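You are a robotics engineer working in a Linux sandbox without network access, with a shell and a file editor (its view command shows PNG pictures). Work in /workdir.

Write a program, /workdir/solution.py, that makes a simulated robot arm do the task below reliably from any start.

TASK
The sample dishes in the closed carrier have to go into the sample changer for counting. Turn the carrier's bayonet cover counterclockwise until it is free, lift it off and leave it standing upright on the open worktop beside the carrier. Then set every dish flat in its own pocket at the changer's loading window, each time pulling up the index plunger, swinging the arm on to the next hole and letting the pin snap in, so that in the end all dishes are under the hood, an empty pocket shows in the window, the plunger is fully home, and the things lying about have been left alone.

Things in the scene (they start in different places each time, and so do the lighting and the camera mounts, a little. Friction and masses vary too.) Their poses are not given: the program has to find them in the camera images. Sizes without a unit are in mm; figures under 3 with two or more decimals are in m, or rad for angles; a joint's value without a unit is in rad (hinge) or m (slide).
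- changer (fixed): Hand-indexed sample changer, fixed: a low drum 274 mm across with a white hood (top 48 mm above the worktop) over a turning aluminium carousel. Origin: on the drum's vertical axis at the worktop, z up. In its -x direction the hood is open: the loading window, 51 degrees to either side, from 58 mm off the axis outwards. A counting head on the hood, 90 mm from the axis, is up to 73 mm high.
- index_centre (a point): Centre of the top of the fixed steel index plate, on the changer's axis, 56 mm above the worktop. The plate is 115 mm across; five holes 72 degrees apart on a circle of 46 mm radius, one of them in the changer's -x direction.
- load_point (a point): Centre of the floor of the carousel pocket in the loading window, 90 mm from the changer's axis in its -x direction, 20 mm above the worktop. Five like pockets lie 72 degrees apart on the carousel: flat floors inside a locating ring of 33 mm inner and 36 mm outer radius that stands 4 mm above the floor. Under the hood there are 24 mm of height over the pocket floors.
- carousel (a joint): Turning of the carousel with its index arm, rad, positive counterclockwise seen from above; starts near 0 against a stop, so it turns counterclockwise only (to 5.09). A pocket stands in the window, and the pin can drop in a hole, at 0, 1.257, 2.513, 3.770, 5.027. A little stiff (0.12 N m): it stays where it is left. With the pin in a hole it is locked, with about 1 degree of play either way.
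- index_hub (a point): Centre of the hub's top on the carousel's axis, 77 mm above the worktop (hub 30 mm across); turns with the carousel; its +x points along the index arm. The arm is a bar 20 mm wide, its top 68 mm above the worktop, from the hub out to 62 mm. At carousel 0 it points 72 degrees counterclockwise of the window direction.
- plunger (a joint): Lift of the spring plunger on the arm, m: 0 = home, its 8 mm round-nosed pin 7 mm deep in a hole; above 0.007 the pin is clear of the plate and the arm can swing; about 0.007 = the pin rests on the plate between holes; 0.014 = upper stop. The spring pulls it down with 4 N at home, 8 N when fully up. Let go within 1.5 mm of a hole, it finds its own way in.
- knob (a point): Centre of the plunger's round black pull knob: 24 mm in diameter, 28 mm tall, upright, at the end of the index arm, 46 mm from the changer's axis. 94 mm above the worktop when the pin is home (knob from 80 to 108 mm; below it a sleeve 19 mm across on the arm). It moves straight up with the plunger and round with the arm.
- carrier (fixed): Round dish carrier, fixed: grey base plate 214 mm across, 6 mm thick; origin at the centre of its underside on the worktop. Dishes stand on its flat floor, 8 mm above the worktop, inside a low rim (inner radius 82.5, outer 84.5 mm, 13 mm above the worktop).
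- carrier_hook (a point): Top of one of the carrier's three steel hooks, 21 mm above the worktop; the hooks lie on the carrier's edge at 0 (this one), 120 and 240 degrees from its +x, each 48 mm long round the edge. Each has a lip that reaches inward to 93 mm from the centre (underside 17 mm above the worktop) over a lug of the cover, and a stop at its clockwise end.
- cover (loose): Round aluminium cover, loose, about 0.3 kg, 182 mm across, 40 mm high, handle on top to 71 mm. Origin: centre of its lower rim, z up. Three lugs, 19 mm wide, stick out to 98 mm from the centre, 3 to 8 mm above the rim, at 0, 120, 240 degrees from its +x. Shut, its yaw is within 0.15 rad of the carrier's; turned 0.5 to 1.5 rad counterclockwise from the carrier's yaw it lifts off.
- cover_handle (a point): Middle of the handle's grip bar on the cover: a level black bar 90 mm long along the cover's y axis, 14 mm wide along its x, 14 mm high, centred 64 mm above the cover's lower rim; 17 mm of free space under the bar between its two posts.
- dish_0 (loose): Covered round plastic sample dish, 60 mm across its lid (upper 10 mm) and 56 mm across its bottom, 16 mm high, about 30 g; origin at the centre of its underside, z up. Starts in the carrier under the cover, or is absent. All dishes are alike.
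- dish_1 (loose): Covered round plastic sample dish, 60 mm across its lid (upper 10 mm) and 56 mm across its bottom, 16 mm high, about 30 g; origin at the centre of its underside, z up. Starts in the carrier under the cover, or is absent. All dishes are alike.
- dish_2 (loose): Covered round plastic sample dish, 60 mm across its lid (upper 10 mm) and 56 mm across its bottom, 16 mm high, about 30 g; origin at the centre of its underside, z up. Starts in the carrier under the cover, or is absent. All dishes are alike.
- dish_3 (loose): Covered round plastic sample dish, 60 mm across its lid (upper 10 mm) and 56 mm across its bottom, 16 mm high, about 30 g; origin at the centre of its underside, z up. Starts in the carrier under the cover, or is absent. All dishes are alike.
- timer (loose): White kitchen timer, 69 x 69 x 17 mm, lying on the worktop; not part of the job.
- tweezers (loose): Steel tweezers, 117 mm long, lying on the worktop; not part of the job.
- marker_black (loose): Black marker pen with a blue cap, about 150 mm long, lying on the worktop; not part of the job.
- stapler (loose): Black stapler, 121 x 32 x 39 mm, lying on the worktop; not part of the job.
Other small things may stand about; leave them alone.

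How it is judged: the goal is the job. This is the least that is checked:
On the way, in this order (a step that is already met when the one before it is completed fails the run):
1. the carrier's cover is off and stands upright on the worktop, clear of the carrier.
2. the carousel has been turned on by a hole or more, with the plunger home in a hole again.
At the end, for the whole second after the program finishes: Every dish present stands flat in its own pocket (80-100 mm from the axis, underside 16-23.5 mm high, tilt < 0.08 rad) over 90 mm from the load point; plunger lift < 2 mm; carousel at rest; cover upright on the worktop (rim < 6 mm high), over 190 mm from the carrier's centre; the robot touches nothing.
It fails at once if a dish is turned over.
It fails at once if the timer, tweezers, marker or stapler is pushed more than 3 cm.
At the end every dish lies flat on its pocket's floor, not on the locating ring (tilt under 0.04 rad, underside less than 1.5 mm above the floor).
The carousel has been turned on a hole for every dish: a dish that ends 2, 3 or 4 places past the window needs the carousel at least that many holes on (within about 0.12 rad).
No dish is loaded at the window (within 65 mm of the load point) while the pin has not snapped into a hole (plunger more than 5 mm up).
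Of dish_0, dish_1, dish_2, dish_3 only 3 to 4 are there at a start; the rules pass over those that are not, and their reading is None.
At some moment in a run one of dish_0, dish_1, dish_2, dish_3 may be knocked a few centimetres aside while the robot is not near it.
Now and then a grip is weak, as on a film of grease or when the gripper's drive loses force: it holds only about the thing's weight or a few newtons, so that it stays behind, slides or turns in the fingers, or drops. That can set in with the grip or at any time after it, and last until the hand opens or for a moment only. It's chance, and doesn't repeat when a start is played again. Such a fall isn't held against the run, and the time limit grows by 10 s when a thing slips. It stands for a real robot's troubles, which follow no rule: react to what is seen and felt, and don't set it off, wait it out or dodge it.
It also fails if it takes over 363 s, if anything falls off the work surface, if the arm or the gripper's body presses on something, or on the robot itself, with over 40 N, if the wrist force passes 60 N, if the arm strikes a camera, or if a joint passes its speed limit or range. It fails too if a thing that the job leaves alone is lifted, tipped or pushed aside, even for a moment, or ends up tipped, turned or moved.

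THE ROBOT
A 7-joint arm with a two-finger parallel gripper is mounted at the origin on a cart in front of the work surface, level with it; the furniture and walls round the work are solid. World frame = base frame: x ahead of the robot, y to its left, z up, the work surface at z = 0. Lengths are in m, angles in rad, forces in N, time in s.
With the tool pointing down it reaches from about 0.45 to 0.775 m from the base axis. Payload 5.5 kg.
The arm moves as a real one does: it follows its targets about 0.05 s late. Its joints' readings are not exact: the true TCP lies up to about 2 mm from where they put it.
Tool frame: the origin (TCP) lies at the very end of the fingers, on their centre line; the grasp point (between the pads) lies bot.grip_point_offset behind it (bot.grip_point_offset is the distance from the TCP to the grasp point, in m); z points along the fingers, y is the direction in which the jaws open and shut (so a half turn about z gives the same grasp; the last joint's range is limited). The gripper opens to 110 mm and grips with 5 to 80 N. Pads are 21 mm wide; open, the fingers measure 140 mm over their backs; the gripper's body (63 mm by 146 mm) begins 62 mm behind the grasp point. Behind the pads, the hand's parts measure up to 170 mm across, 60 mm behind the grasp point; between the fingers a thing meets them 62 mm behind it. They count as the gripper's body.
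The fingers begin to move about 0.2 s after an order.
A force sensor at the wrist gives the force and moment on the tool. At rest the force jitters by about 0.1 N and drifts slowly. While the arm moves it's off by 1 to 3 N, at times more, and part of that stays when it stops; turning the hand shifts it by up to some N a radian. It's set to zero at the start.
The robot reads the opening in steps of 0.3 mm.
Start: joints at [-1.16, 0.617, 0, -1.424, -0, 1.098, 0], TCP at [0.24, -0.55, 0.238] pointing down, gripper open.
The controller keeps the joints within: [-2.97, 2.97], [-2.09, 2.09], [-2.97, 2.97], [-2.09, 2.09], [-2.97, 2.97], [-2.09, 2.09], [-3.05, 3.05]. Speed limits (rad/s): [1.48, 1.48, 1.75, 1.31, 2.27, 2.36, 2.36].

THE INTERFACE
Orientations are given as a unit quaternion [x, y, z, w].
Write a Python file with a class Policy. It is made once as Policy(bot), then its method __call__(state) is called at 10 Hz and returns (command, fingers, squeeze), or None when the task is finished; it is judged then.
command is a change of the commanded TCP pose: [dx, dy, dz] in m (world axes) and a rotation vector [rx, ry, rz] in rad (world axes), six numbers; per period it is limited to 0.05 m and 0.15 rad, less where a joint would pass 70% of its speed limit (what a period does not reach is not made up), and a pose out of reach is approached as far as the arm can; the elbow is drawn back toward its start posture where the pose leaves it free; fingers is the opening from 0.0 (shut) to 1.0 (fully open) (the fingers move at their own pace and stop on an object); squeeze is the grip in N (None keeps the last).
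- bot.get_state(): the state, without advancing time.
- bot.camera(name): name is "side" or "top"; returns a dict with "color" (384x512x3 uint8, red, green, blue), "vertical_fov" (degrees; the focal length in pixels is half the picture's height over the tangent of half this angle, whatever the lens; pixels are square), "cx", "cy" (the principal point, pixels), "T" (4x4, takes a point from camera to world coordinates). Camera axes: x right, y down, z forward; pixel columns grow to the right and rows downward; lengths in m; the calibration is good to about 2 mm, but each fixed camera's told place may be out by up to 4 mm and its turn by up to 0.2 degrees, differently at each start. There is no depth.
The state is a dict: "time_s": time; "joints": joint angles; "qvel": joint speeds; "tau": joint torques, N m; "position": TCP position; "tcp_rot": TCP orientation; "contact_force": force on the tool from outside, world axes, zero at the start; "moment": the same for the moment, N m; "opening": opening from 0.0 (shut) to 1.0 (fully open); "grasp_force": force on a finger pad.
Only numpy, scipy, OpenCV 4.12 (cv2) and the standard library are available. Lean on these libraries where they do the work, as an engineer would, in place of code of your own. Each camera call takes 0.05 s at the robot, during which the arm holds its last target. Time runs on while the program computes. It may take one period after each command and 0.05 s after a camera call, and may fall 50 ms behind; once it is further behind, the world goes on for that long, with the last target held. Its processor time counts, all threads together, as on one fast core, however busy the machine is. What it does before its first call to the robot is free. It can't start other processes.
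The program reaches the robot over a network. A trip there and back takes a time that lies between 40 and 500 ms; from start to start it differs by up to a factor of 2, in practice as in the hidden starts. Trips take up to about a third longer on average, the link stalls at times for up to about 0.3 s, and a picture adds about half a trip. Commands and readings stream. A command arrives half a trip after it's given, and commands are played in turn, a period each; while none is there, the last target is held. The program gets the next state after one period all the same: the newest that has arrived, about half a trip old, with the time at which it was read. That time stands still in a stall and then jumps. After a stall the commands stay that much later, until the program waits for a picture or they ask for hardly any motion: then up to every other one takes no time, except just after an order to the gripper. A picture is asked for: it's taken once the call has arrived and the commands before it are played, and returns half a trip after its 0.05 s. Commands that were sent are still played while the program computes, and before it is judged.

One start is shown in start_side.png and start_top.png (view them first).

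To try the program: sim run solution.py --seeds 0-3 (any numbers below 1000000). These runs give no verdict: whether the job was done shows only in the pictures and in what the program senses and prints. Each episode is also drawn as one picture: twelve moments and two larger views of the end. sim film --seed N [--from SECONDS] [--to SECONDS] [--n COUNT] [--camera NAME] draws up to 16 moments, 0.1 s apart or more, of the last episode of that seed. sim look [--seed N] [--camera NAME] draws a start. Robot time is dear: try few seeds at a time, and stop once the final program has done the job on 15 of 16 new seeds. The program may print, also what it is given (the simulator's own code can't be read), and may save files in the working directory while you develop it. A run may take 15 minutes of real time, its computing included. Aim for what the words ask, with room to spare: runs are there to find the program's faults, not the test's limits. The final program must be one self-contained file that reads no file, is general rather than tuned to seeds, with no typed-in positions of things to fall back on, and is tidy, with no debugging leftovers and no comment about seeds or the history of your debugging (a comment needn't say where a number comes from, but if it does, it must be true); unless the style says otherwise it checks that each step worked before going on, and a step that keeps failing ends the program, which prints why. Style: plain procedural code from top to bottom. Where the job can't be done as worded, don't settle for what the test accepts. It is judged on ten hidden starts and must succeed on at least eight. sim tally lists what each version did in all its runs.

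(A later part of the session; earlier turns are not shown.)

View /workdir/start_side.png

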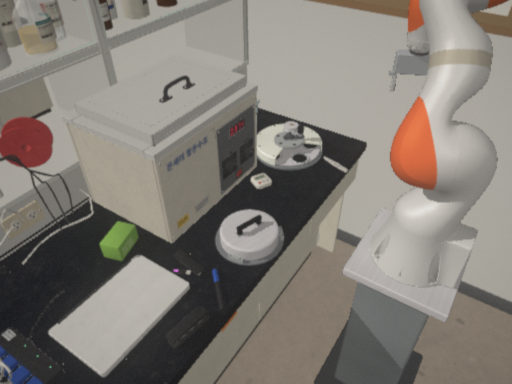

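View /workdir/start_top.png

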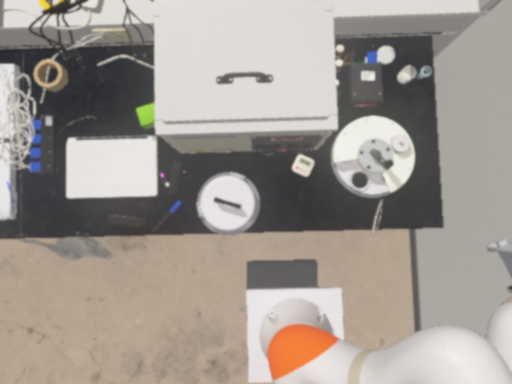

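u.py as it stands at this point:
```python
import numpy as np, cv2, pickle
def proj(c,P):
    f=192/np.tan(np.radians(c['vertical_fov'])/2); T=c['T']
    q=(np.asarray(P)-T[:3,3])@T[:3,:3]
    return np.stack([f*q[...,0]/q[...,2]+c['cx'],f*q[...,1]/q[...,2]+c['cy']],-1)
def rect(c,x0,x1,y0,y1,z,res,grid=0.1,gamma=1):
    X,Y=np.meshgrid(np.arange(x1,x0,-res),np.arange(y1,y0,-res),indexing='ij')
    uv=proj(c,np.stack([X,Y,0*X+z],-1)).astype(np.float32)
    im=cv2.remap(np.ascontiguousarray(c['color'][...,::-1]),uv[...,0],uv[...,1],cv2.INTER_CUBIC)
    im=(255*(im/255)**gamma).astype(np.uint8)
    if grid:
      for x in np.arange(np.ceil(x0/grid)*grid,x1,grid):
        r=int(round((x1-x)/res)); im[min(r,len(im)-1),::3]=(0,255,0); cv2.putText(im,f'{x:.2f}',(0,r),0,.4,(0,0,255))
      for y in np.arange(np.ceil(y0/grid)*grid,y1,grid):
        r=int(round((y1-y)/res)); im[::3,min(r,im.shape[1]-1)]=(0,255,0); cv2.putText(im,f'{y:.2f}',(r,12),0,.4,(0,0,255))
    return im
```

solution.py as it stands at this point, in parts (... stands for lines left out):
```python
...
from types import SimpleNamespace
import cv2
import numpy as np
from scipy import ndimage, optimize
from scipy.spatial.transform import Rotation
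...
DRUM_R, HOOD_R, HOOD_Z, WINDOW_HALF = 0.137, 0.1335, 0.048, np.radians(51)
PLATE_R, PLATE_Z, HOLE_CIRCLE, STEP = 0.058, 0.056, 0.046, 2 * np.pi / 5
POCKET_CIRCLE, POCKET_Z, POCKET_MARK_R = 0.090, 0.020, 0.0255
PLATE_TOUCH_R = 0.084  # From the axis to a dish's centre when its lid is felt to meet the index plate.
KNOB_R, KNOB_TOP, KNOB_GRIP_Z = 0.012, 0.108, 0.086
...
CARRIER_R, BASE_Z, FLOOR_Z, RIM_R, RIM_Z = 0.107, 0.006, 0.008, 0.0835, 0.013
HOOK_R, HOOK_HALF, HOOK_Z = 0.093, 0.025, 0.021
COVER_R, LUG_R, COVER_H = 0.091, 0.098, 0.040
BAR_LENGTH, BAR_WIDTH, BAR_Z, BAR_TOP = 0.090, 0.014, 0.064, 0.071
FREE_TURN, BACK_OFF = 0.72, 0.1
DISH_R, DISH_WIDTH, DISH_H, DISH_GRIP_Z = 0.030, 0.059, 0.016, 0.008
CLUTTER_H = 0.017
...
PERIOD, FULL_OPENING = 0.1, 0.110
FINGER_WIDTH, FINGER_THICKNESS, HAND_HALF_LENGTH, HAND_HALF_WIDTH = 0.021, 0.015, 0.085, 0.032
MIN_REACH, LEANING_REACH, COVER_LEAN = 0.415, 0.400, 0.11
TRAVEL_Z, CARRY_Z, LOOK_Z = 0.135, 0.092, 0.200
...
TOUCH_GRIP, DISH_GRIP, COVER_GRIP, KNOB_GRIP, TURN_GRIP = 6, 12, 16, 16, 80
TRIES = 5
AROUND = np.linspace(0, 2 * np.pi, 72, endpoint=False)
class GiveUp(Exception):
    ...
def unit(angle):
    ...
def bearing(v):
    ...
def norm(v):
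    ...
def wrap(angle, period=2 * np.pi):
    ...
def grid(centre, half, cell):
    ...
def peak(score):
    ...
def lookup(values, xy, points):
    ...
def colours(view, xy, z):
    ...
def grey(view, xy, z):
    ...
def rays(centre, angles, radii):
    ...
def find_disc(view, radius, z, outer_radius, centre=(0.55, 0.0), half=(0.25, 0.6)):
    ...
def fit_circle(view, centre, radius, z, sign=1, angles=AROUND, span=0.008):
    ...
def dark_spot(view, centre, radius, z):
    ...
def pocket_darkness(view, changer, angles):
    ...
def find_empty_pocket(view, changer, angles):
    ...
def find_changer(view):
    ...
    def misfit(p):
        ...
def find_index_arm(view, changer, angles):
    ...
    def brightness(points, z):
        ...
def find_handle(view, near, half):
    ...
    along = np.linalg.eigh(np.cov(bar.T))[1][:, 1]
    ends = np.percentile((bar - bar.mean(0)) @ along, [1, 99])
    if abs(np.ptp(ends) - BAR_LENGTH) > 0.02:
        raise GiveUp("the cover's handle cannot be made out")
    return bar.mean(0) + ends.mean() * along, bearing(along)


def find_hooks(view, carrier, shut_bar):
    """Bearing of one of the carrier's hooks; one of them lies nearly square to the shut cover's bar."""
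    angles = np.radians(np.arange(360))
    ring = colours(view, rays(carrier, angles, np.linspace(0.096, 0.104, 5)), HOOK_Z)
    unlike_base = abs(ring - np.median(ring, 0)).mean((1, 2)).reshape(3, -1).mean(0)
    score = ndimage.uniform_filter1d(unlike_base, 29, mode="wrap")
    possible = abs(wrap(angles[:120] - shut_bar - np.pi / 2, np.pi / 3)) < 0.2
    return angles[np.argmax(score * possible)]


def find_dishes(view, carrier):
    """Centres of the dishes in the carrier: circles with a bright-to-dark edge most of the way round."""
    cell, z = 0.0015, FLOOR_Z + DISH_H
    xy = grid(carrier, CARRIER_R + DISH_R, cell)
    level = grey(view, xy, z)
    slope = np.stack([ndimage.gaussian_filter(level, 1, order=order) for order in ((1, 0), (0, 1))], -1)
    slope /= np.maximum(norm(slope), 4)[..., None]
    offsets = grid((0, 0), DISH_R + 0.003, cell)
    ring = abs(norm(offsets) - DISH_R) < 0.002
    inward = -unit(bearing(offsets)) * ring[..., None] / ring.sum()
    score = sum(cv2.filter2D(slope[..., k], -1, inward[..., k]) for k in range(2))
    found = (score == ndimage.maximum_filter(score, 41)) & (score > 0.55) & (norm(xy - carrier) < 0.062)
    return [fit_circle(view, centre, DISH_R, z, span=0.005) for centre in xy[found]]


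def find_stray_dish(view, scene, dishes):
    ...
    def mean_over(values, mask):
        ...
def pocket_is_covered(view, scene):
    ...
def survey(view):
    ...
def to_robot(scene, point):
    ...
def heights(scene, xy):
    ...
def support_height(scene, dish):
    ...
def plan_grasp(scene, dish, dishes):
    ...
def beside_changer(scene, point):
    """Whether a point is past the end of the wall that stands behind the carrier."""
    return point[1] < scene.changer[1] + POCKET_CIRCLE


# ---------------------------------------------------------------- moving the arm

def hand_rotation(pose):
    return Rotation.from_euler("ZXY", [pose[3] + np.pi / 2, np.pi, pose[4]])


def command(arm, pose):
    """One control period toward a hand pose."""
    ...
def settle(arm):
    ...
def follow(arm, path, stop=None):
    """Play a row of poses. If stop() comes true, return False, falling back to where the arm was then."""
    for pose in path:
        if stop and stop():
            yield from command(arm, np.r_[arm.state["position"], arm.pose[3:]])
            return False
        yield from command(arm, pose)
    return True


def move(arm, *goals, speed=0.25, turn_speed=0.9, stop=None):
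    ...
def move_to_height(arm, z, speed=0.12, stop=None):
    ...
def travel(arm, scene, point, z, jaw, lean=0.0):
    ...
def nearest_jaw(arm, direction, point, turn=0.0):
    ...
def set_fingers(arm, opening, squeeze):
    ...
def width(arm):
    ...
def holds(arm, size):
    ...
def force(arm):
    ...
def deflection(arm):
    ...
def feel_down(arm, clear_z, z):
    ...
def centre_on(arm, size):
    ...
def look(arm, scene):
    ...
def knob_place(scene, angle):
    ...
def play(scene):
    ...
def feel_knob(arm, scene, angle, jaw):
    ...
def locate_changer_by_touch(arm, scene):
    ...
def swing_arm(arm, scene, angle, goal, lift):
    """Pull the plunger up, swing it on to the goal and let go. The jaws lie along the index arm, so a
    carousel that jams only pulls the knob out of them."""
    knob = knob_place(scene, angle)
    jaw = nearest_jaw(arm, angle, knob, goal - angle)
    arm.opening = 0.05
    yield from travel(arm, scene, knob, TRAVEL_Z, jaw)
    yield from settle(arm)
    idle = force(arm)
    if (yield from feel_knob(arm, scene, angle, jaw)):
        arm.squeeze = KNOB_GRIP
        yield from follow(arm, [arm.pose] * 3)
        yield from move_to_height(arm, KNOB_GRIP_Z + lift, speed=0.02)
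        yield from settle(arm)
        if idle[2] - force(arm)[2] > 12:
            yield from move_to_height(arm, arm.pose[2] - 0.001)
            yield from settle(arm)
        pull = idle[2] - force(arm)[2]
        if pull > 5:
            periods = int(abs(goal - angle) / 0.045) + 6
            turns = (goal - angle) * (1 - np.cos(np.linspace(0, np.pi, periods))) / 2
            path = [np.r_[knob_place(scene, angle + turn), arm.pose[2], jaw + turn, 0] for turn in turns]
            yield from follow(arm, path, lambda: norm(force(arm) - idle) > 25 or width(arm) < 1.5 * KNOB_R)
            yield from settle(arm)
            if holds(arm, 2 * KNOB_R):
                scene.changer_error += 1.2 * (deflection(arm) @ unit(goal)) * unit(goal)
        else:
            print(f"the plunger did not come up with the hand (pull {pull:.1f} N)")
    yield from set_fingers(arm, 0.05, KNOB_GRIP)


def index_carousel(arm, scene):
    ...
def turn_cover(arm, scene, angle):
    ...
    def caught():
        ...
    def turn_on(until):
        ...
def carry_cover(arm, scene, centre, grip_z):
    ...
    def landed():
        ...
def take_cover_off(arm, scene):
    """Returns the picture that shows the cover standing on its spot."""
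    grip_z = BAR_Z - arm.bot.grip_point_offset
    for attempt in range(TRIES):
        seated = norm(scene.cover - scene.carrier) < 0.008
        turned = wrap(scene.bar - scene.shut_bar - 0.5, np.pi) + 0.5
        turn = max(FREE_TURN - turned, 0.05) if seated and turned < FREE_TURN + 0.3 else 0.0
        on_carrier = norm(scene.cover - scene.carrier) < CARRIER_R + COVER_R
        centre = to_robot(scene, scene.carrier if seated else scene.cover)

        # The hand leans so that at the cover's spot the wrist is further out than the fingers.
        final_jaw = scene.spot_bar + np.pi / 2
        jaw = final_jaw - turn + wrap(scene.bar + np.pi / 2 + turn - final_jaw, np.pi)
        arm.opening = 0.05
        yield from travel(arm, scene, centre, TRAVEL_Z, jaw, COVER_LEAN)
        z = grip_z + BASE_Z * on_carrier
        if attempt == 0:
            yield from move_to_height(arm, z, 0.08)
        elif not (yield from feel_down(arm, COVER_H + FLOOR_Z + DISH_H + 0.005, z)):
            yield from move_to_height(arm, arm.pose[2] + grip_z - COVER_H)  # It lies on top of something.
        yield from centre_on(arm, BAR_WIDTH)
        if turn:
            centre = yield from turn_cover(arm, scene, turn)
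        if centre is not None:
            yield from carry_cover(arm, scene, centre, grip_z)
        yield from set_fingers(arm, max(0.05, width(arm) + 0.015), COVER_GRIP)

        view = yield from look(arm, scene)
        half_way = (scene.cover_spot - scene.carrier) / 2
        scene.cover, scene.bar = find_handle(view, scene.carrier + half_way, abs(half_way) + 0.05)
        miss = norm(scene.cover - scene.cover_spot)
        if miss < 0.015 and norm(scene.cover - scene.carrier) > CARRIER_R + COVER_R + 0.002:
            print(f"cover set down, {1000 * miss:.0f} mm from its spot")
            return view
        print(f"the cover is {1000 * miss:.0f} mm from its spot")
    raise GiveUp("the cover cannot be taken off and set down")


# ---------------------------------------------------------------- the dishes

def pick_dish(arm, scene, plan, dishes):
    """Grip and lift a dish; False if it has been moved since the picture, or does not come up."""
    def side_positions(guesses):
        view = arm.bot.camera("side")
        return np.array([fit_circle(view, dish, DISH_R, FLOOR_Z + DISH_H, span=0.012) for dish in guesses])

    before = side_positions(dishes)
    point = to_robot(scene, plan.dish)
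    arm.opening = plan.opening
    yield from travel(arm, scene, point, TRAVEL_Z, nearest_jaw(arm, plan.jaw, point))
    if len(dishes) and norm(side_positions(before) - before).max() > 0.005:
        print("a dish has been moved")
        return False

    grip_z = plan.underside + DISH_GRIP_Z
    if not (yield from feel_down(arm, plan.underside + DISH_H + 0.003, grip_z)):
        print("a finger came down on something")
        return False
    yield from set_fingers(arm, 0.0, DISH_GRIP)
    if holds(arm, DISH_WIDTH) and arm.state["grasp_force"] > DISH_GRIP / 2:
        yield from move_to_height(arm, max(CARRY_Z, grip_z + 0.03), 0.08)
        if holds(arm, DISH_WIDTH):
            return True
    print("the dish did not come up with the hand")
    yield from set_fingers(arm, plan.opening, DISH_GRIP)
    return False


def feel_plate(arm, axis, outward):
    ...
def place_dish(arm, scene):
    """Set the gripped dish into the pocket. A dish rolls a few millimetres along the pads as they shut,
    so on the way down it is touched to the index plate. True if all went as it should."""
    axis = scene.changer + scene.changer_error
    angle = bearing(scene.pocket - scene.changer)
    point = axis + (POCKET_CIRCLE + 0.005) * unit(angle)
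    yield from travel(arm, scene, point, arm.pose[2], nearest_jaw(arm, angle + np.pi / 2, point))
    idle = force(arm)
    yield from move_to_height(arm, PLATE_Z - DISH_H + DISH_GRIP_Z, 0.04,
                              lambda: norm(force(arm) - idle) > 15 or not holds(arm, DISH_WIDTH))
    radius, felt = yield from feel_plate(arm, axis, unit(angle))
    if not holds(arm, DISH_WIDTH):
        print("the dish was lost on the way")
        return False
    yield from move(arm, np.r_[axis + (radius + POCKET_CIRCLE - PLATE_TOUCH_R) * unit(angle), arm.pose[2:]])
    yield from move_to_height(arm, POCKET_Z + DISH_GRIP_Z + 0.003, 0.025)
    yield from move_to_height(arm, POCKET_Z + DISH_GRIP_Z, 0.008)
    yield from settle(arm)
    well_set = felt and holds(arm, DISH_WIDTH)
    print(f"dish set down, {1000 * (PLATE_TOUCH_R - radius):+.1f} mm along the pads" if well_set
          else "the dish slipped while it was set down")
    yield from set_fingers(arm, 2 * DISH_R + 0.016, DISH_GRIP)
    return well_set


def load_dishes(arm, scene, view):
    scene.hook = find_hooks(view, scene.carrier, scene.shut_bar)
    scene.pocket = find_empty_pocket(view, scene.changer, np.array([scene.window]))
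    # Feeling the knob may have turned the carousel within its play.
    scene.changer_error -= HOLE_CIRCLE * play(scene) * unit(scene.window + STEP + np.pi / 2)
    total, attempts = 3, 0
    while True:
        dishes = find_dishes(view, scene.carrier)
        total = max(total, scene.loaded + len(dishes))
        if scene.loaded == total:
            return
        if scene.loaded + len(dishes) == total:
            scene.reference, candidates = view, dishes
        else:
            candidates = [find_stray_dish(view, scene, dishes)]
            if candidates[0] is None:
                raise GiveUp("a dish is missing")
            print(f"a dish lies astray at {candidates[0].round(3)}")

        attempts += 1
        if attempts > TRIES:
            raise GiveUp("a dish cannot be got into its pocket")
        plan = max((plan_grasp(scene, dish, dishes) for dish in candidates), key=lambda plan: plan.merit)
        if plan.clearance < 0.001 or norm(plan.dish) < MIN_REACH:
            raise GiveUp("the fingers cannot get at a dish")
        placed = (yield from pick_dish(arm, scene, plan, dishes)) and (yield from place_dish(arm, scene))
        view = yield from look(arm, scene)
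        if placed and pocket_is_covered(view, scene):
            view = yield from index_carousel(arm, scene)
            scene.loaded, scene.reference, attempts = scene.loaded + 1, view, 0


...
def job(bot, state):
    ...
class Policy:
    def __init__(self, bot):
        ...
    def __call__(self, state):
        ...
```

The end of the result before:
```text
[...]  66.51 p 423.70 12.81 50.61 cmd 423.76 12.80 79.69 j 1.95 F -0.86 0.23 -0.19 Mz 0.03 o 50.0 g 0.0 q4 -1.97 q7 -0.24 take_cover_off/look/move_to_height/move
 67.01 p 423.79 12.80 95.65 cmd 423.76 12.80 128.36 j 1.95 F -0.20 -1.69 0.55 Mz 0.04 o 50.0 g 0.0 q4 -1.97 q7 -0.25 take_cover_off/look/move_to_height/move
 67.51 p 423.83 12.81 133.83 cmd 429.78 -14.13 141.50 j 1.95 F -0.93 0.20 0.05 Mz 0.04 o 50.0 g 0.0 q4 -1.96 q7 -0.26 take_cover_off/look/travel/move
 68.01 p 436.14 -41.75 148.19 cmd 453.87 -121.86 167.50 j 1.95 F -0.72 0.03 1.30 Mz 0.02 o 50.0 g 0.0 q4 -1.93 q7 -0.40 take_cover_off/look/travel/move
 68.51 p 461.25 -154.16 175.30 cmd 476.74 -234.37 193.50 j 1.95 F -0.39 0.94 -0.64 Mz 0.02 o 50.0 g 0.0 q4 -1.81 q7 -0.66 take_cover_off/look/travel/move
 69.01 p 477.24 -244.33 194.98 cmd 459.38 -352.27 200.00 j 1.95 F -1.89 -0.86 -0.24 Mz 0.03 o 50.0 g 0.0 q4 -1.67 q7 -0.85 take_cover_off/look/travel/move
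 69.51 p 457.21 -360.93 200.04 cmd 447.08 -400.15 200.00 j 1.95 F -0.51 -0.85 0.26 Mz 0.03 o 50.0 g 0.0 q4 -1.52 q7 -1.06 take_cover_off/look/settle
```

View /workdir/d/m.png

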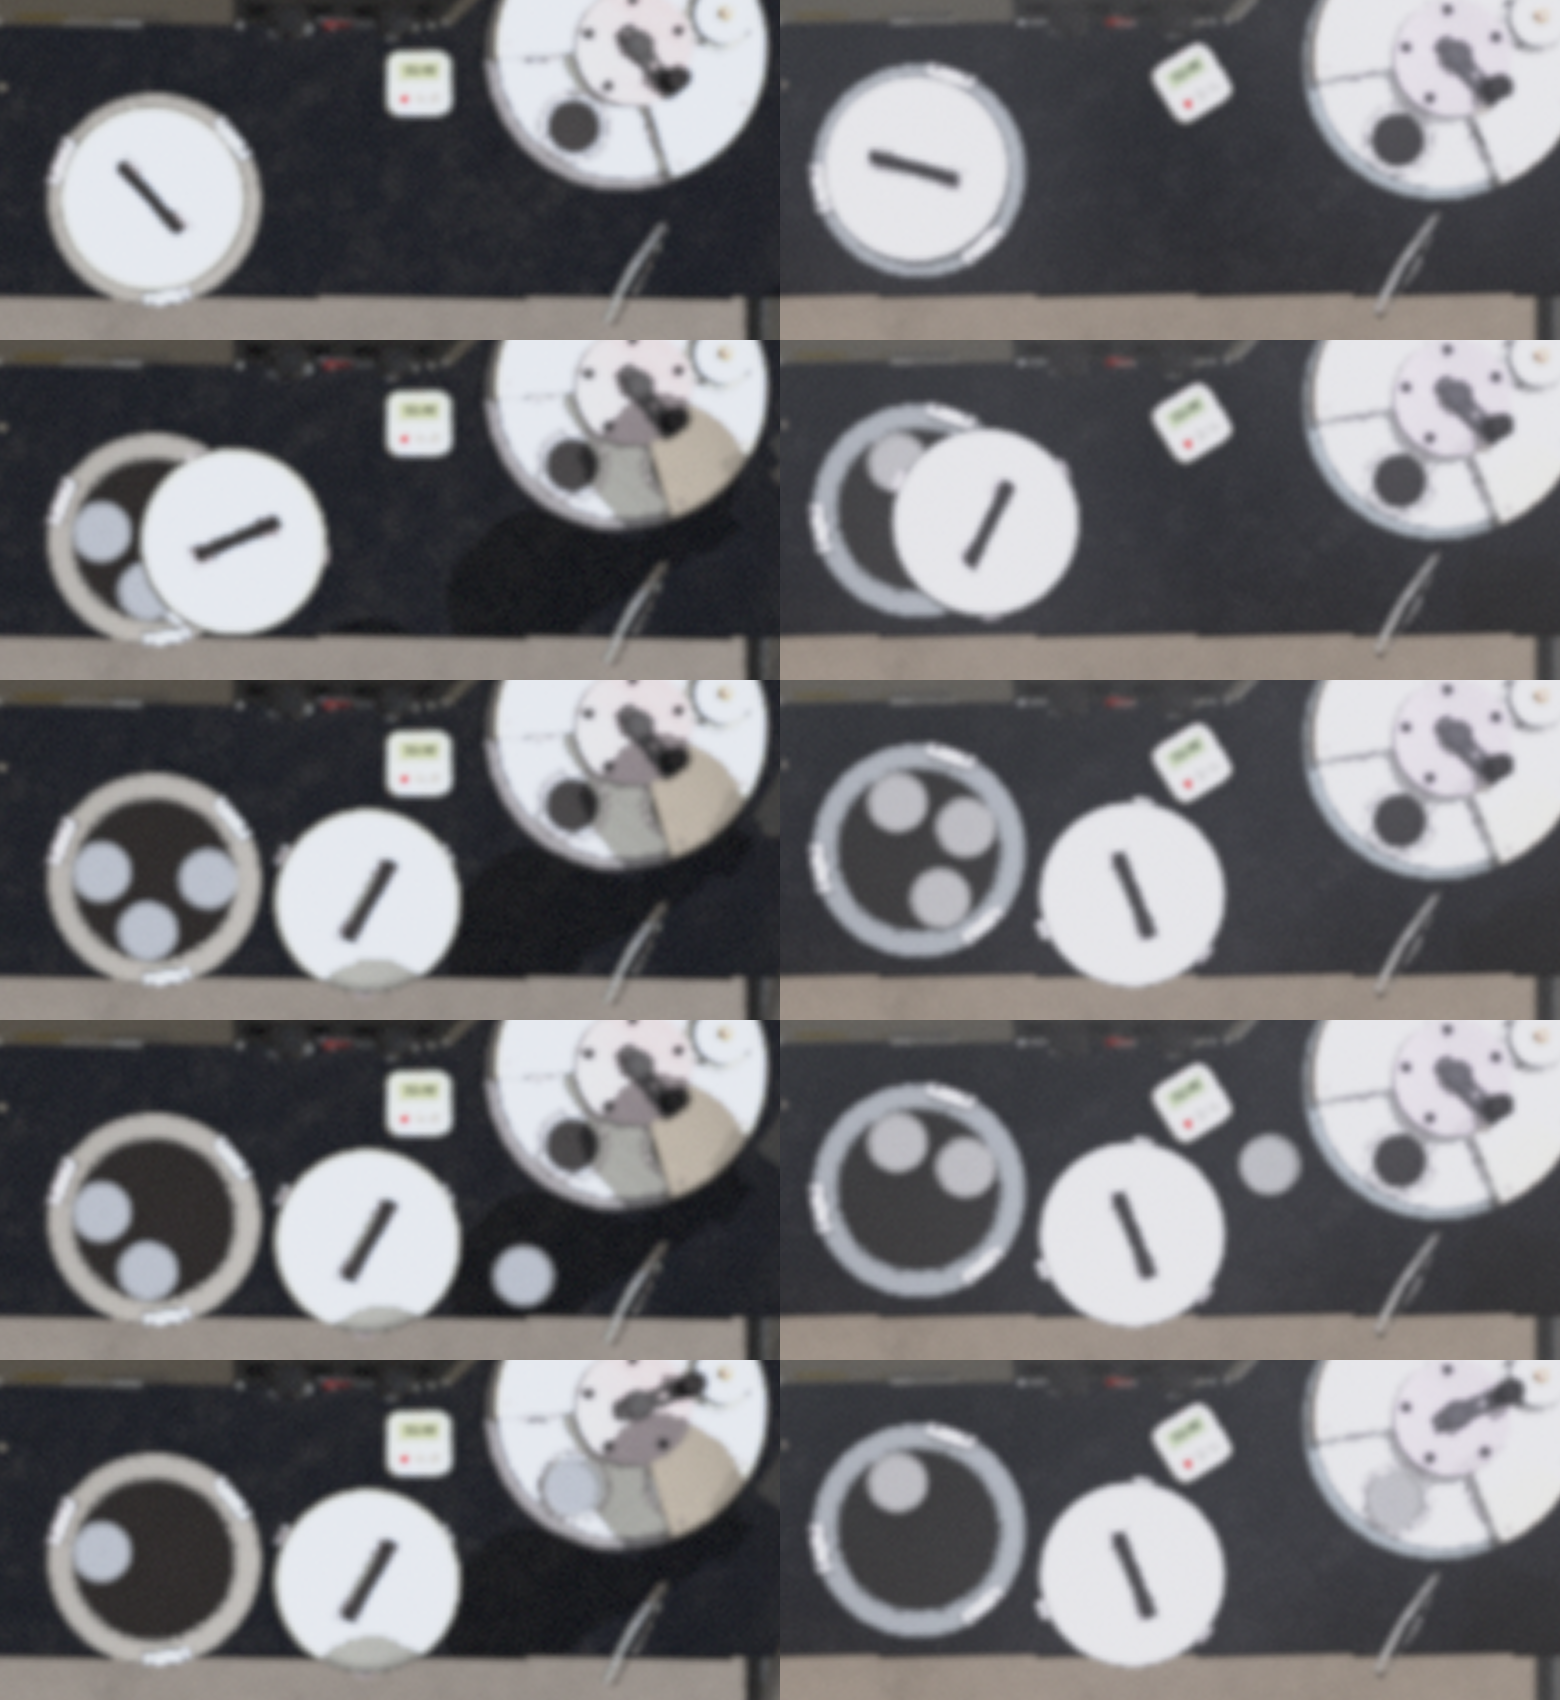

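```bash
cd /workdir; python3 - <<'E'
import numpy as np
for r in (906,7551,385):
    R=[l.split() for l in open(f'd/run_{r}.txt')]
    t=np.array([float(x[0]) for x in R]);q4=np.array([float(x[22]) for x in R]);q7=np.array([float(x[24]) for x in R])
    ok=(t[3:]-t[:-3])>0.2
    for n,q,l in (('q4',q4,1.31),('q7',q7,2.36)):
        v=np.where(ok,abs(q[3:]-q[:-3])/np.maximum(t[3:]-t[:-3],1e-3)/l,0);i=v.argmax();print(r,n,round(v[i],2),' '.join(R[i+1]))
    print(q4.min(),abs(q7).max())
E
awk '$1>122&&$1<140&&NR%4==0' d/run_906.txt | cut -c1-180| sed 's/  */ /g'
```

```text
906 q4 0.46 13.27 p 519.26 -255.48 135.00 cmd 482.63 -192.82 135.00 j -0.90 F 0.06 0.17 -1.12 Mz 0.00 o 50.0 g 0.0 q4 -1.57 q7 1.97 take_cover_off/travel/move
906 q7 0.44 262.81 p 566.61 -308.58 162.45 cmd 618.85 -273.60 142.09 j 0.14 F 0.06 0.30 0.48 Mz 0.01 o 50.0 g 0.0 q4 -1.31 q7 0.58 load_dishes/index_carousel/swing_arm/travel/move
-2.07 2.79
7551 q4 0.48 13.02 p 521.30 -301.65 134.97 cmd 486.22 -231.29 135.00 j -0.79 F 1.20 -1.31 -0.77 Mz 0.02 o 50.3 g 0.0 q4 -1.48 q7 1.83 take_cover_off/travel/move
7551 q7 0.55 201.92 p 484.11 -33.35 171.03 cmd 483.99 53.47 159.76 j 2.15 F -0.91 -0.70 -0.38 Mz 0.04 o 84.0 g 0.0 q4 -1.85 q7 -1.00 load_dishes/pick_dish/travel/move
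-1.99 2.39
385 q4 0.43 12.33 p 522.88 -255.79 134.99 cmd 492.83 -210.17 135.00 j 2.61 F 1.12 -0.81 0.29 Mz -0.00 o 50.0 g 0.0 q4 -1.55 q7 -1.50 take_cover_off/travel/move
385 q7 0.48 152.34 p 457.58 99.03 91.99 cmd 463.82 30.57 92.00 j 0.66 F 0.44 -0.68 -0.37 Mz -0.01 o 58.5 g 12.0 q4 -1.93 q7 1.43 load_dishes/place_dish/travel/move
-2.05 2.37
122.07 p 470.01 -372.95 200.00 cmd 470.01 -372.95 200.00 j 0.96 F -0.18 -0.07 -0.02 Mz -0.01 o 0.6 g 0.0 q4 -1.45 q7 -0.03 load_dishes/look/settle
123.25 p 470.09 -370.76 199.94 cmd 473.52 -328.78 199.99 j 0.96 F -0.10 -0.30 -0.17 Mz -0.01 o 0.6 g 0.0 q4 -1.46 q7 -0.03 load_dishes/pick_dish/travel/move
123.65 p 474.34 -319.22 200.00 cmd 478.45 -243.85 198.81 j 0.94 F -1.51 -0.65 -0.25 Mz -0.01 o 81.9 g 0.0 q4 -1.55 q7 0.05 load_dishes/pick_dish/travel/move
124.04 p 477.76 -238.21 198.02 cmd 456.07 -203.30 182.27 j 0.70 F 0.08 -1.05 -1.08 Mz 0.00 o 84.0 g 0.0 q4 -1.68 q7 0.20 load_dishes/pick_dish/travel/move
124.45 p 452.26 -201.05 179.65 cmd 421.08 -183.23 158.63 j 0.35 F -1.07 -0.19 -0.47 Mz -0.01 o 84.0 g 0.0 q4 -1.81 q7 0.49 load_dishes/pick_dish/travel/move
124.85 p 417.25 -180.99 155.99 cmd 391.34 -166.18 138.55 j 0.05 F -0.17 0.34 0.04 Mz 0.00 o 84.0 g 0.0 q4 -1.95 q7 0.80 load_dishes/pick_dish/travel/move
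125.61 p 386.10 -163.17 135.01 cmd 386.10 -163.17 129.20 j 0.00 F 0.09 0.02 -0.03 Mz -0.00 o 84.0 g 0.0 q4 -2.06 q7 1.08 load_dishes/pick_dish/feel_down/move_to_height/
126.01 p 386.17 -163.19 126.70 cmd 386.10 -163.17 96.33 j 0.00 F -0.05 -0.20 0.24 Mz 0.01 o 84.0 g 0.0 q4 -2.06 q7 1.08 load_dishes/pick_dish/feel_down/move_to_height/m
126.41 p 386.13 -163.18 92.06 cmd 386.10 -163.17 57.67 j 0.00 F -0.30 0.03 0.44 Mz 0.00 o 84.0 g 0.0 q4 -2.07 q7 1.07 load_dishes/pick_dish/feel_down/move_to_height/m
126.81 p 386.12 -163.18 53.40 cmd 386.10 -163.17 24.80 j 0.00 F -0.79 -0.13 0.65 Mz -0.01 o 84.0 g 0.0 q4 -2.07 q7 1.07 load_dishes/pick_dish/feel_down/move_to_height/
127.58 p 386.09 -163.18 19.00 cmd 386.10 -163.17 19.00 j 0.00 F 0.25 0.03 -0.04 Mz -0.00 o 84.0 g 0.0 q4 -2.06 q7 1.07 load_dishes/pick_dish/feel_down/settle
127.96 p 386.11 -163.17 18.99 cmd 386.10 -163.17 18.45 j 0.00 F 0.24 0.06 0.01 Mz 0.00 o 84.0 g 0.0 q4 -2.06 q7 1.07 load_dishes/pick_dish/feel_down/move_to_height/m
128.37 p 386.11 -163.17 18.34 cmd 386.10 -163.17 17.35 j 0.00 F -0.06 -0.18 0.23 Mz -0.00 o 84.0 g 0.0 q4 -2.06 q7 1.08 load_dishes/pick_dish/feel_down/move_to_height/
128.78 p 386.10 -163.17 17.21 cmd 386.10 -163.17 16.25 j 0.00 F 0.13 -0.14 0.05 Mz -0.00 o 84.0 g 0.0 q4 -2.06 q7 1.08 load_dishes/pick_dish/feel_down/move_to_height/
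129.17 p 386.08 -163.18 16.15 cmd 386.10 -163.17 15.15 j 0.00 F 0.08 -0.01 -0.02 Mz 0.00 o 84.0 g 0.0 q4 -2.06 q7 1.09 load_dishes/pick_dish/feel_down/move_to_height/m
129.57 p 386.10 -163.17 15.05 cmd 386.10 -163.17 14.05 j 0.00 F 0.06 0.05 0.07 Mz -0.00 o 84.0 g 0.0 q4 -2.06 q7 1.10 load_dishes/pick_dish/feel_down/move_to_height/
129.97 p 386.10 -163.17 13.96 cmd 386.10 -163.17 12.95 j 0.00 F 0.30 -0.00 0.06 Mz 0.00 o 84.0 g 0.0 q4 -2.06 q7 1.10 load_dishes/pick_dish/feel_down/move_to_height/m
130.37 p 386.10 -163.17 12.86 cmd 386.10 -163.17 11.85 j 0.00 F 0.13 -0.04 -0.06 Mz 0.00 o 84.0 g 0.0 q4 -2.06 q7 1.10 load_dishes/pick_dish/feel_down/move_to_height/m
130.77 p 386.10 -163.17 11.76 cmd 386.10 -163.17 10.75 j 0.00 F 0.03 -0.18 -0.00 Mz 0.00 o 84.0 g 0.0 q4 -2.06 q7 1.11 load_dishes/pick_dish/feel_down/move_to_height/m
131.18 p 386.10 -163.14 10.63 cmd 386.10 -163.17 9.65 j 0.00 F -0.11 0.08 0.00 Mz -0.01 o 84.0 g 0.0 q4 -2.05 q7 1.11 load_dishes/pick_dish/feel_down/move_to_height/
131.57 p 386.09 -163.17 9.55 cmd 386.10 -163.17 8.55 j 0.00 F 0.20 0.19 -0.06 Mz -0.00 o 84.0 g 0.0 q4 -2.05 q7 1.12 load_dishes/pick_dish/feel_down/move_to_height/
131.97 p 386.10 -163.16 8.47 cmd 386.10 -163.17 8.00 j 0.00 F 0.20 -0.07 0.02 Mz 0.00 o 84.0 g 0.0 q4 -2.05 q7 1.12 load_dishes/pick_dish/feel_down/move_to_height/m
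132.37 p 386.09 -163.18 8.00 cmd 386.10 -163.17 8.00 j 0.00 F 0.25 0.05 -0.19 Mz 0.00 o 84.0 g 0.0 q4 -2.05 q7 1.12 load_dishes/pick_dish/set_fingers
133.14 p 386.09 -163.16 8.00 cmd 386.10 -163.17 12.58 j 0.00 F 0.19 0.00 -0.10 Mz 0.01 o 57.9 g 12.0 q4 -2.05 q7 1.12 load_dishes/pick_dish/move_to_height/move
133.54 p 386.05 -163.15 14.56 cmd 386.10 -163.17 38.55 j 0.00 F -0.37 0.07 -0.71 Mz -0.01 o 57.9 g 12.0 q4 -2.06 q7 1.12 load_dishes/pick_dish/move_to_height/move
133.94 p 386.28 -163.24 38.69 cmd 386.10 -163.17 69.09 j 0.00 F 0.17 0.09 0.15 Mz 0.00 o 57.9 g 12.0 q4 -2.06 q7 1.13 load_dishes/pick_dish/move_to_height/move
134.34 p 386.09 -163.16 62.28 cmd 386.10 -163.17 90.47 j 0.00 F 0.53 0.06 -0.39 Mz 0.00 o 57.9 g 12.0 q4 -2.07 q7 1.13 load_dishes/pick_dish/move_to_height/move
134.74 p 386.15 -163.19 87.73 cmd 396.59 -169.19 92.00 j 0.10 F 0.34 0.08 0.30 Mz 0.01 o 57.9 g 12.0 q4 -2.07 q7 1.14 load_dishes/place_dish/travel/move
135.13 p 391.56 -166.28 92.00 cmd 429.83 -188.25 92.00 j 0.44 F -0.33 -0.17 -0.71 Mz -0.02 o 57.9 g 12.0 q4 -2.05 q7 1.10 load_dishes/place_dish/travel/move
135.54 p 422.03 -183.76 91.98 cmd 464.81 -208.32 92.00 j 0.78 F 0.45 -0.09 0.74 Mz -0.01 o 57.9 g 12.0 q4 -1.95 q7 0.85 load_dishes/place_dish/travel/move
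135.94 p 457.02 -203.82 91.97 cmd 504.04 -211.40 92.00 j 0.96 F -0.39 -0.34 -0.72 Mz -0.01 o 57.9 g 12.0 q4 -1.83 q7 0.56 load_dishes/place_dish/travel/move
136.34 p 496.92 -212.28 92.00 cmd 513.35 -208.41 89.60 j 0.96 F 0.25 0.02 -0.53 Mz -0.01 o 57.9 g 12.0 q4 -1.70 q7 0.36 load_dishes/place_dish/move_to_height/move
136.74 p 513.42 -208.38 91.00 cmd 513.35 -208.41 76.00 j 0.96 F -0.15 -0.61 0.37 Mz -0.02 o 57.9 g 12.0 q4 -1.66 q7 0.34 load_dishes/place_dish/move_to_height/move
137.15 p 513.36 -208.41 79.24 cmd 513.35 -208.41 60.00 j 0.96 F -0.13 0.28 -0.09 Mz -0.02 o 57.9 g 12.0 q4 -1.66 q7 0.33 load_dishes/place_dish/move_to_height/move
137.54 p 513.34 -208.41 63.55 cmd 513.35 -208.41 48.80 j 0.96 F -0.57 0.11 -0.07 Mz -0.02 o 57.9 g 12.0 q4 -1.66 q7 0.32 load_dishes/place_dish/move_to_height/move
138.43 p 515.80 -210.15 47.99 cmd 515.81 -210.14 48.00 j 0.96 F -0.20 -0.07 -0.46 Mz -0.01 o 57.9 g 12.0 q4 -1.65 q7 0.30 load_dishes/place_dish/feel_plate/settle
139.18 p 517.03 -211.00 47.98 cmd 518.26 -211.87 48.00 j 0.96 F -0.19 -0.01 -0.50 Mz -0.01 o 57.9 g 12.0 q4 -1.64 q7 0.29 load_dishes/place_dish/feel_plate
139.95 p 518.24 -211.90 47.99 cmd 519.49 -212.73 48.00 j 0.96 F -0.34 -0.18 -0.49 Mz -0.01 o 57.9 g 12.0 q4 -1.64 q7 0.28 load_dishes/place_dish/feel_plate/settle
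```

```bash
cd /workdir; python3 - <<'E'
import re
s=open('solution.py').read()
def rep(a,b):
    global s
    assert s.count(a)==1,a
    s=s.replace(a,b)
rep('''            yield from command(arm, np.r_[arm.state["position"], arm.pose[3:]])
''','''            back = np.clip(arm.state["position"] - arm.pose[:3], -0.015, 0.015)
            yield from command(arm, arm.pose + np.r_[back, 0, 0])
''')
rep("falling back to where the arm was then","falling back toward where the arm was then")
rep("if pull > 5:","if pull > 6:")
rep("if miss < 0.015 and norm(scene.cover - scene.carrier) > CARRIER_R + COVER_R + 0.002:","if miss < 0.01:")
rep("before = side_positions(dishes)\n","before = side_positions(dishes, 2)\n")
rep('''    def side_positions(guesses):
        view = arm.bot.camera("side")
        return np.array([fit_circle(view, dish, DISH_R, FLOOR_Z + DISH_H, span=0.012) for dish in guesses])

    before = side_positions(dishes, 2)
''','''    def side_positions(centres):
        view = arm.bot.camera("side")
        for _ in range(2):
            centres = [fit_circle(view, centre, DISH_R, FLOOR_Z + DISH_H, span=0.012) for centre in centres]
        return np.array(centres)

    before = side_positions(dishes)
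''')
rep('''        print("the dish did not come up''' if False else '''    print("the dish did not come up with the hand")''','''    print("the grip on the dish did not hold")''')
s=s.replace('print(f"','report(arm, f"').replace('print("','report(arm, "')
rep('''if well_set
          else''','''if well_set
           else''')
rep('''def hand_rotation(''','''def report(arm, text):
    print(f"{arm.state['time_s']:5.1f} s  {text}")


def hand_rotation(''')
open('solution.py','w').write(s)
E
cat > t7.py <<'E'
from u import *
import solution as S, glob, inspect
from solution import *
np.set_printoptions(precision=1,suppress=True,linewidth=200)
src=inspect.getsource(find_dishes).replace("    found =","    return np.sort(score[(score == ndimage.maximum_filter(score, 41))&(norm(xy - carrier) < 0.062)])[::-1]\n    found =").replace('def find_dishes','def fd');exec(src)
src=inspect.getsource(find_hooks).replace("    return","    i=np.argmax(score*possible);return score[i],score[(i+60)%120]\n    return").replace('def find_hooks','def fh');exec(src)
for f in glob.glob('d/run_*.pkl'):
    L=pickle.load(open(f,'rb')); s=L['scene'];sh=[];sc=[];prev=None;first=None
    for t,n,who,v in L['pics']:
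        if n=='top': top=v
        if n=='side':
            def sp(c):
                for _ in range(2): c=[fit_circle(v,x,.03,.024,span=.012) for x in c]
                return np.array(c)
            if prev is None:
                first=first or top
                D=find_dishes(top,s.carrier);prev=sp(D);sc.append((fd(top,s.carrier)*100).round().astype(int).tolist())
            else:
                if len(prev): sh.append(norm(sp(prev)-prev).max()*1e3)
                prev=None
    print(f,np.array(sh),sc,np.array(fh(first,s.carrier,s.shut_bar)))
E
python3 t7.py
```

```text
d/run_2701.pkl [8.  1.3 0.4 0.3 0.1] [[100, 100, 100, 99], [100, 100, 96, 95], [100, 96, 95], [96, 95, 3], [99]] [54.3  4.2]
d/run_906.pkl [2.7 0.8 0.2 0.2 0.  0. ] [[99, 98, 92], [99, 98, 93], [99, 99], [99, 98, 3], [98], [98, 5]] [31.5  9.4]
d/run_5216.pkl [0.4 1.2 1. ] [[97, 88, 87], [99, 87], [99]] [18.3  7.1]
d/run_7551.pkl [1.3 0.4 1.1 0.1 0.5 0.3] [[99, 98, 97], [98, 97], [98, 97], [98, 4], [98], [99]] [33.9  5.9]
d/run_5199.pkl [1.4 0.1 0.1] [[100, 100, 99], [100, 99], [100]] [32.3  4.6]
d/run_2998.pkl [5.3 0.8 5.7 0.2 0.8 0.7] [[100, 99, 99, 98], [100, 99, 99, 98], [100, 99, 99], [99, 99], [99, 99], [99, 5]] [35.8  7. ]
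d/run_385.pkl [0.1 0.1 0.5 0.1] [[100, 100, 99], [100, 99, 8], [99, 7], [99, 7]] [34.4  5.7]
```

```bash
cd /workdir; python3 - <<'E'
s=open('solution.py').read()
def rep(a,b):
    global s
    assert s.count(a)==1,a
    s=s.replace(a,b)
def between(a,b,new):
    global s
    i=s.index(a); j=s.index(b,i); s=s[:i]+new+s[j:]
rep("def find_dishes(view, carrier):","def find_dishes(view, carrier, within=0.062):")
rep("(norm(xy - carrier) < 0.062)","(norm(xy - carrier) < within)")
between("def pick_dish(","    grip_z = plan.underside",'''def pick_dish(arm, scene, plan):
    """Grip and lift a dish; False if it does not come up. The arm hides the carrier from the top camera,
    so the side camera checks that no dish has been moved while the hand came over."""
    def dishes_from_side():
        return np.reshape(find_dishes(arm.bot.camera("side"), scene.carrier, RIM_R), (-1, 2))

    before = dishes_from_side() if norm(plan.dish - scene.carrier) < RIM_R else []
    point = to_robot(scene, plan.dish)
    arm.opening = plan.opening
    yield from travel(arm, scene, point, TRAVEL_Z, nearest_jaw(arm, plan.jaw, point))
    after = dishes_from_side()
    if not all((norm(after - dish) < 0.004).any() for dish in before):
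        report(arm, "a dish has been moved")
        return False

''')
rep("pick_dish(arm, scene, plan, dishes))","pick_dish(arm, scene, plan))")
open('solution.py','w').write(s)
E
cat > t7.py <<'E'
from u import *
import solution as S, glob, inspect
from solution import *
np.set_printoptions(precision=1,suppress=True,linewidth=200)
src=inspect.getsource(find_dishes).replace("    found =","    return (100*np.sort(score[(score == ndimage.maximum_filter(score, 41))&(norm(xy - carrier) < within)])[::-1]).round().astype(int).tolist()\n    found =").replace('def find_dishes','def fd');exec(src)
for f in glob.glob('d/run_*.pkl'):
    L=pickle.load(open(f,'rb')); s=L['scene'];prev=None;print(f)
    for t,n,who,v in L['pics']:
        if n=='side':
            D=np.reshape(find_dishes(v,s.carrier,RIM_R),(-1,2))
            if prev is None: prev=D;p=fd(v,s.carrier,RIM_R)
            else: print('  ',round(t),np.array([norm(D-x).min()*1e3 if len(D) else 99 for x in prev]),p,fd(v,s.carrier,RIM_R));prev=None
E
python3 t7.py
```

```text
d/run_2701.pkl
   45 [0.2 0.5 0.5 1.8] [99, 99, 99, 98] [99, 99, 99, 86, 36]
   53 [0.1 0.8 0.4 0.3] [98, 98, 96, 95] [99, 98, 96, 95]
   90 [0.4 0.2 0.3] [98, 96, 95, 34, 27] [99, 96, 95, 35, 34]
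   128 [0.3 0.3] [97, 95, 37, 35, 31, 27] [97, 96, 57, 41]
   166 [0.2] [99, 36, 35, 31, 4] [99, 36, 36]
d/run_906.pkl
   92 [0.2 0.5 0.1] [99, 99, 97, 31] [99, 99, 98, 28]
   109 [0.1 2.1 0.1] [99, 99, 96, 32] [99, 99, 97, 26]
   126 [0.3 0.3] [99, 99, 41, 35, 33, 4] [99, 99, 41, 33]
   176 [0.2 0.2] [99, 99, 40, 34] [99, 99, 47, 38, 34]
   195 [0.2] [99, 41, 32] [99, 42, 32]
   238 [0.7] [99, 39, 35, 34] [99, 53, 37, 35, 21]
d/run_5216.pkl
   49 [13.4  0.2  0.1] [96, 89, 85] [96, 93, 85]
   85 [0.2 0.3] [98, 86, 36] [98, 85, 29]
   123 [0.7] [98, 35, 27] [99, 11, 6]
d/run_7551.pkl
   74 [1.  2.  0.2] [99, 97, 96] [99, 97, 91]
   92 [0.1 0.5] [97, 96, 37, 6] [96, 96, 35, 6]
   143 [0.4 0.1] [96, 96, 35] [98, 97]
   162 [0.] [97, 35, 33, 29] [97, 35, 34, 27, 9]
   204 [0.1] [97, 35, 35, 29] [98, 40, 30, 7, 6]
   222 [1.] [95, 34, 33, 28] [97, 43]
d/run_5199.pkl
   48 [0.1 1.6 0.1] [99, 98, 98, 33] [99, 98, 88, 33]
   90 [0.2 0.2] [98, 98, 32] [98, 98, 37]
   135 [0.] [98, 32] [99, 22]
d/run_2998.pkl
   45 [0.1 0.3 2.  0.9] [99, 99, 97, 97] [99, 99, 98, 81]
   53 [0.1 0.1 1.5 1. ] [99, 99, 97, 97] [99, 99, 98, 82]
   88 [0.2 5.  1.4] [99, 97, 96] [99, 98, 82]
   108 [0.2 0.1] [97, 97] [97, 96, 5]
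   141 [0.5 1. ] [97, 97] [99, 98]
   177 [1.7] [96, 32, 5, 4] [98, 26]
d/run_385.pkl
   45 [0.2 0.1 0.1] [99, 99, 96, 31] [99, 99, 96, 46]
   84 [0.2 0.1] [99, 96, 31] [99, 96, 40, 34]
   126 [0.1] [99, 49, 30, 26] [99, 55, 41, 14]
   143 [0.1] [99, 52, 26] [99, 50, 39, 11]
```

```bash
cd /workdir; python3 - <<'E'
from u import *
from solution import *
R=[]
for r,T in ((2701,54),(5216,70),(2998,90)):
    L=pickle.load(open(f'd/run_{r}.pkl','rb')); s=L['scene'];row=[]
    for t,n,who,v in L['pics']:
        if 30<t<T:
            print(r,round(t,1),n,(np.array(find_dishes(v,s.carrier,RIM_R))*1e3).round().astype(int).tolist())
            if n=='side':row.append(np.ascontiguousarray(colours(v,grid(s.carrier,.14,.001),.024)[::-1,::-1,::-1].clip(0,255).astype(np.uint8)))
    R.append(np.hstack((row+[0*row[0]]*6)[:6]))
cv2.imwrite('d/m.png',np.vstack(R))
E
```

View /workdir/d/m.png

```text
2701 40.7 top [[421, 260], [452, 197], [483, 293], [515, 226]]
2701 41.1 side [[409, 270], [442, 205], [473, 304], [505, 235]]
2701 44.7 side [[409, 270], [442, 205], [473, 304], [504, 237]]
2701 49.3 top [[414, 256], [452, 196], [456, 298], [515, 226]]
2701 49.7 side [[404, 266], [442, 205], [446, 307], [505, 236]]
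2701 53.3 side [[404, 266], [442, 205], [446, 307], [505, 235]]
5216 45.6 top [[420, 182], [480, 184], [511, 233]]
5216 46.1 side [[419, 183], [481, 185], [514, 236]]
5216 49.2 side [[409, 192], [481, 185], [514, 237]]
5216 68.6 top [[479, 185], [511, 233]]
2998 40.9 top [[406, 201], [448, 258], [462, 158], [505, 213]]
2998 41.3 side [[405, 205], [448, 263], [463, 161], [508, 217]]
2998 44.7 side [[405, 205], [448, 263], [462, 162], [507, 218]]
2998 49.0 top [[406, 201], [448, 258], [462, 158], [506, 213]]
2998 49.3 side [[405, 205], [448, 263], [463, 161], [507, 217]]
2998 52.7 side [[405, 205], [448, 263], [462, 162], [507, 218]]
2998 71.7 top [[406, 201], [462, 158], [506, 213]]
2998 84.1 top [[406, 201], [462, 158], [506, 213]]
2998 84.4 side [[405, 205], [463, 162], [506, 218]]
2998 87.5 side [[405, 205], [460, 166], [507, 217]]
```

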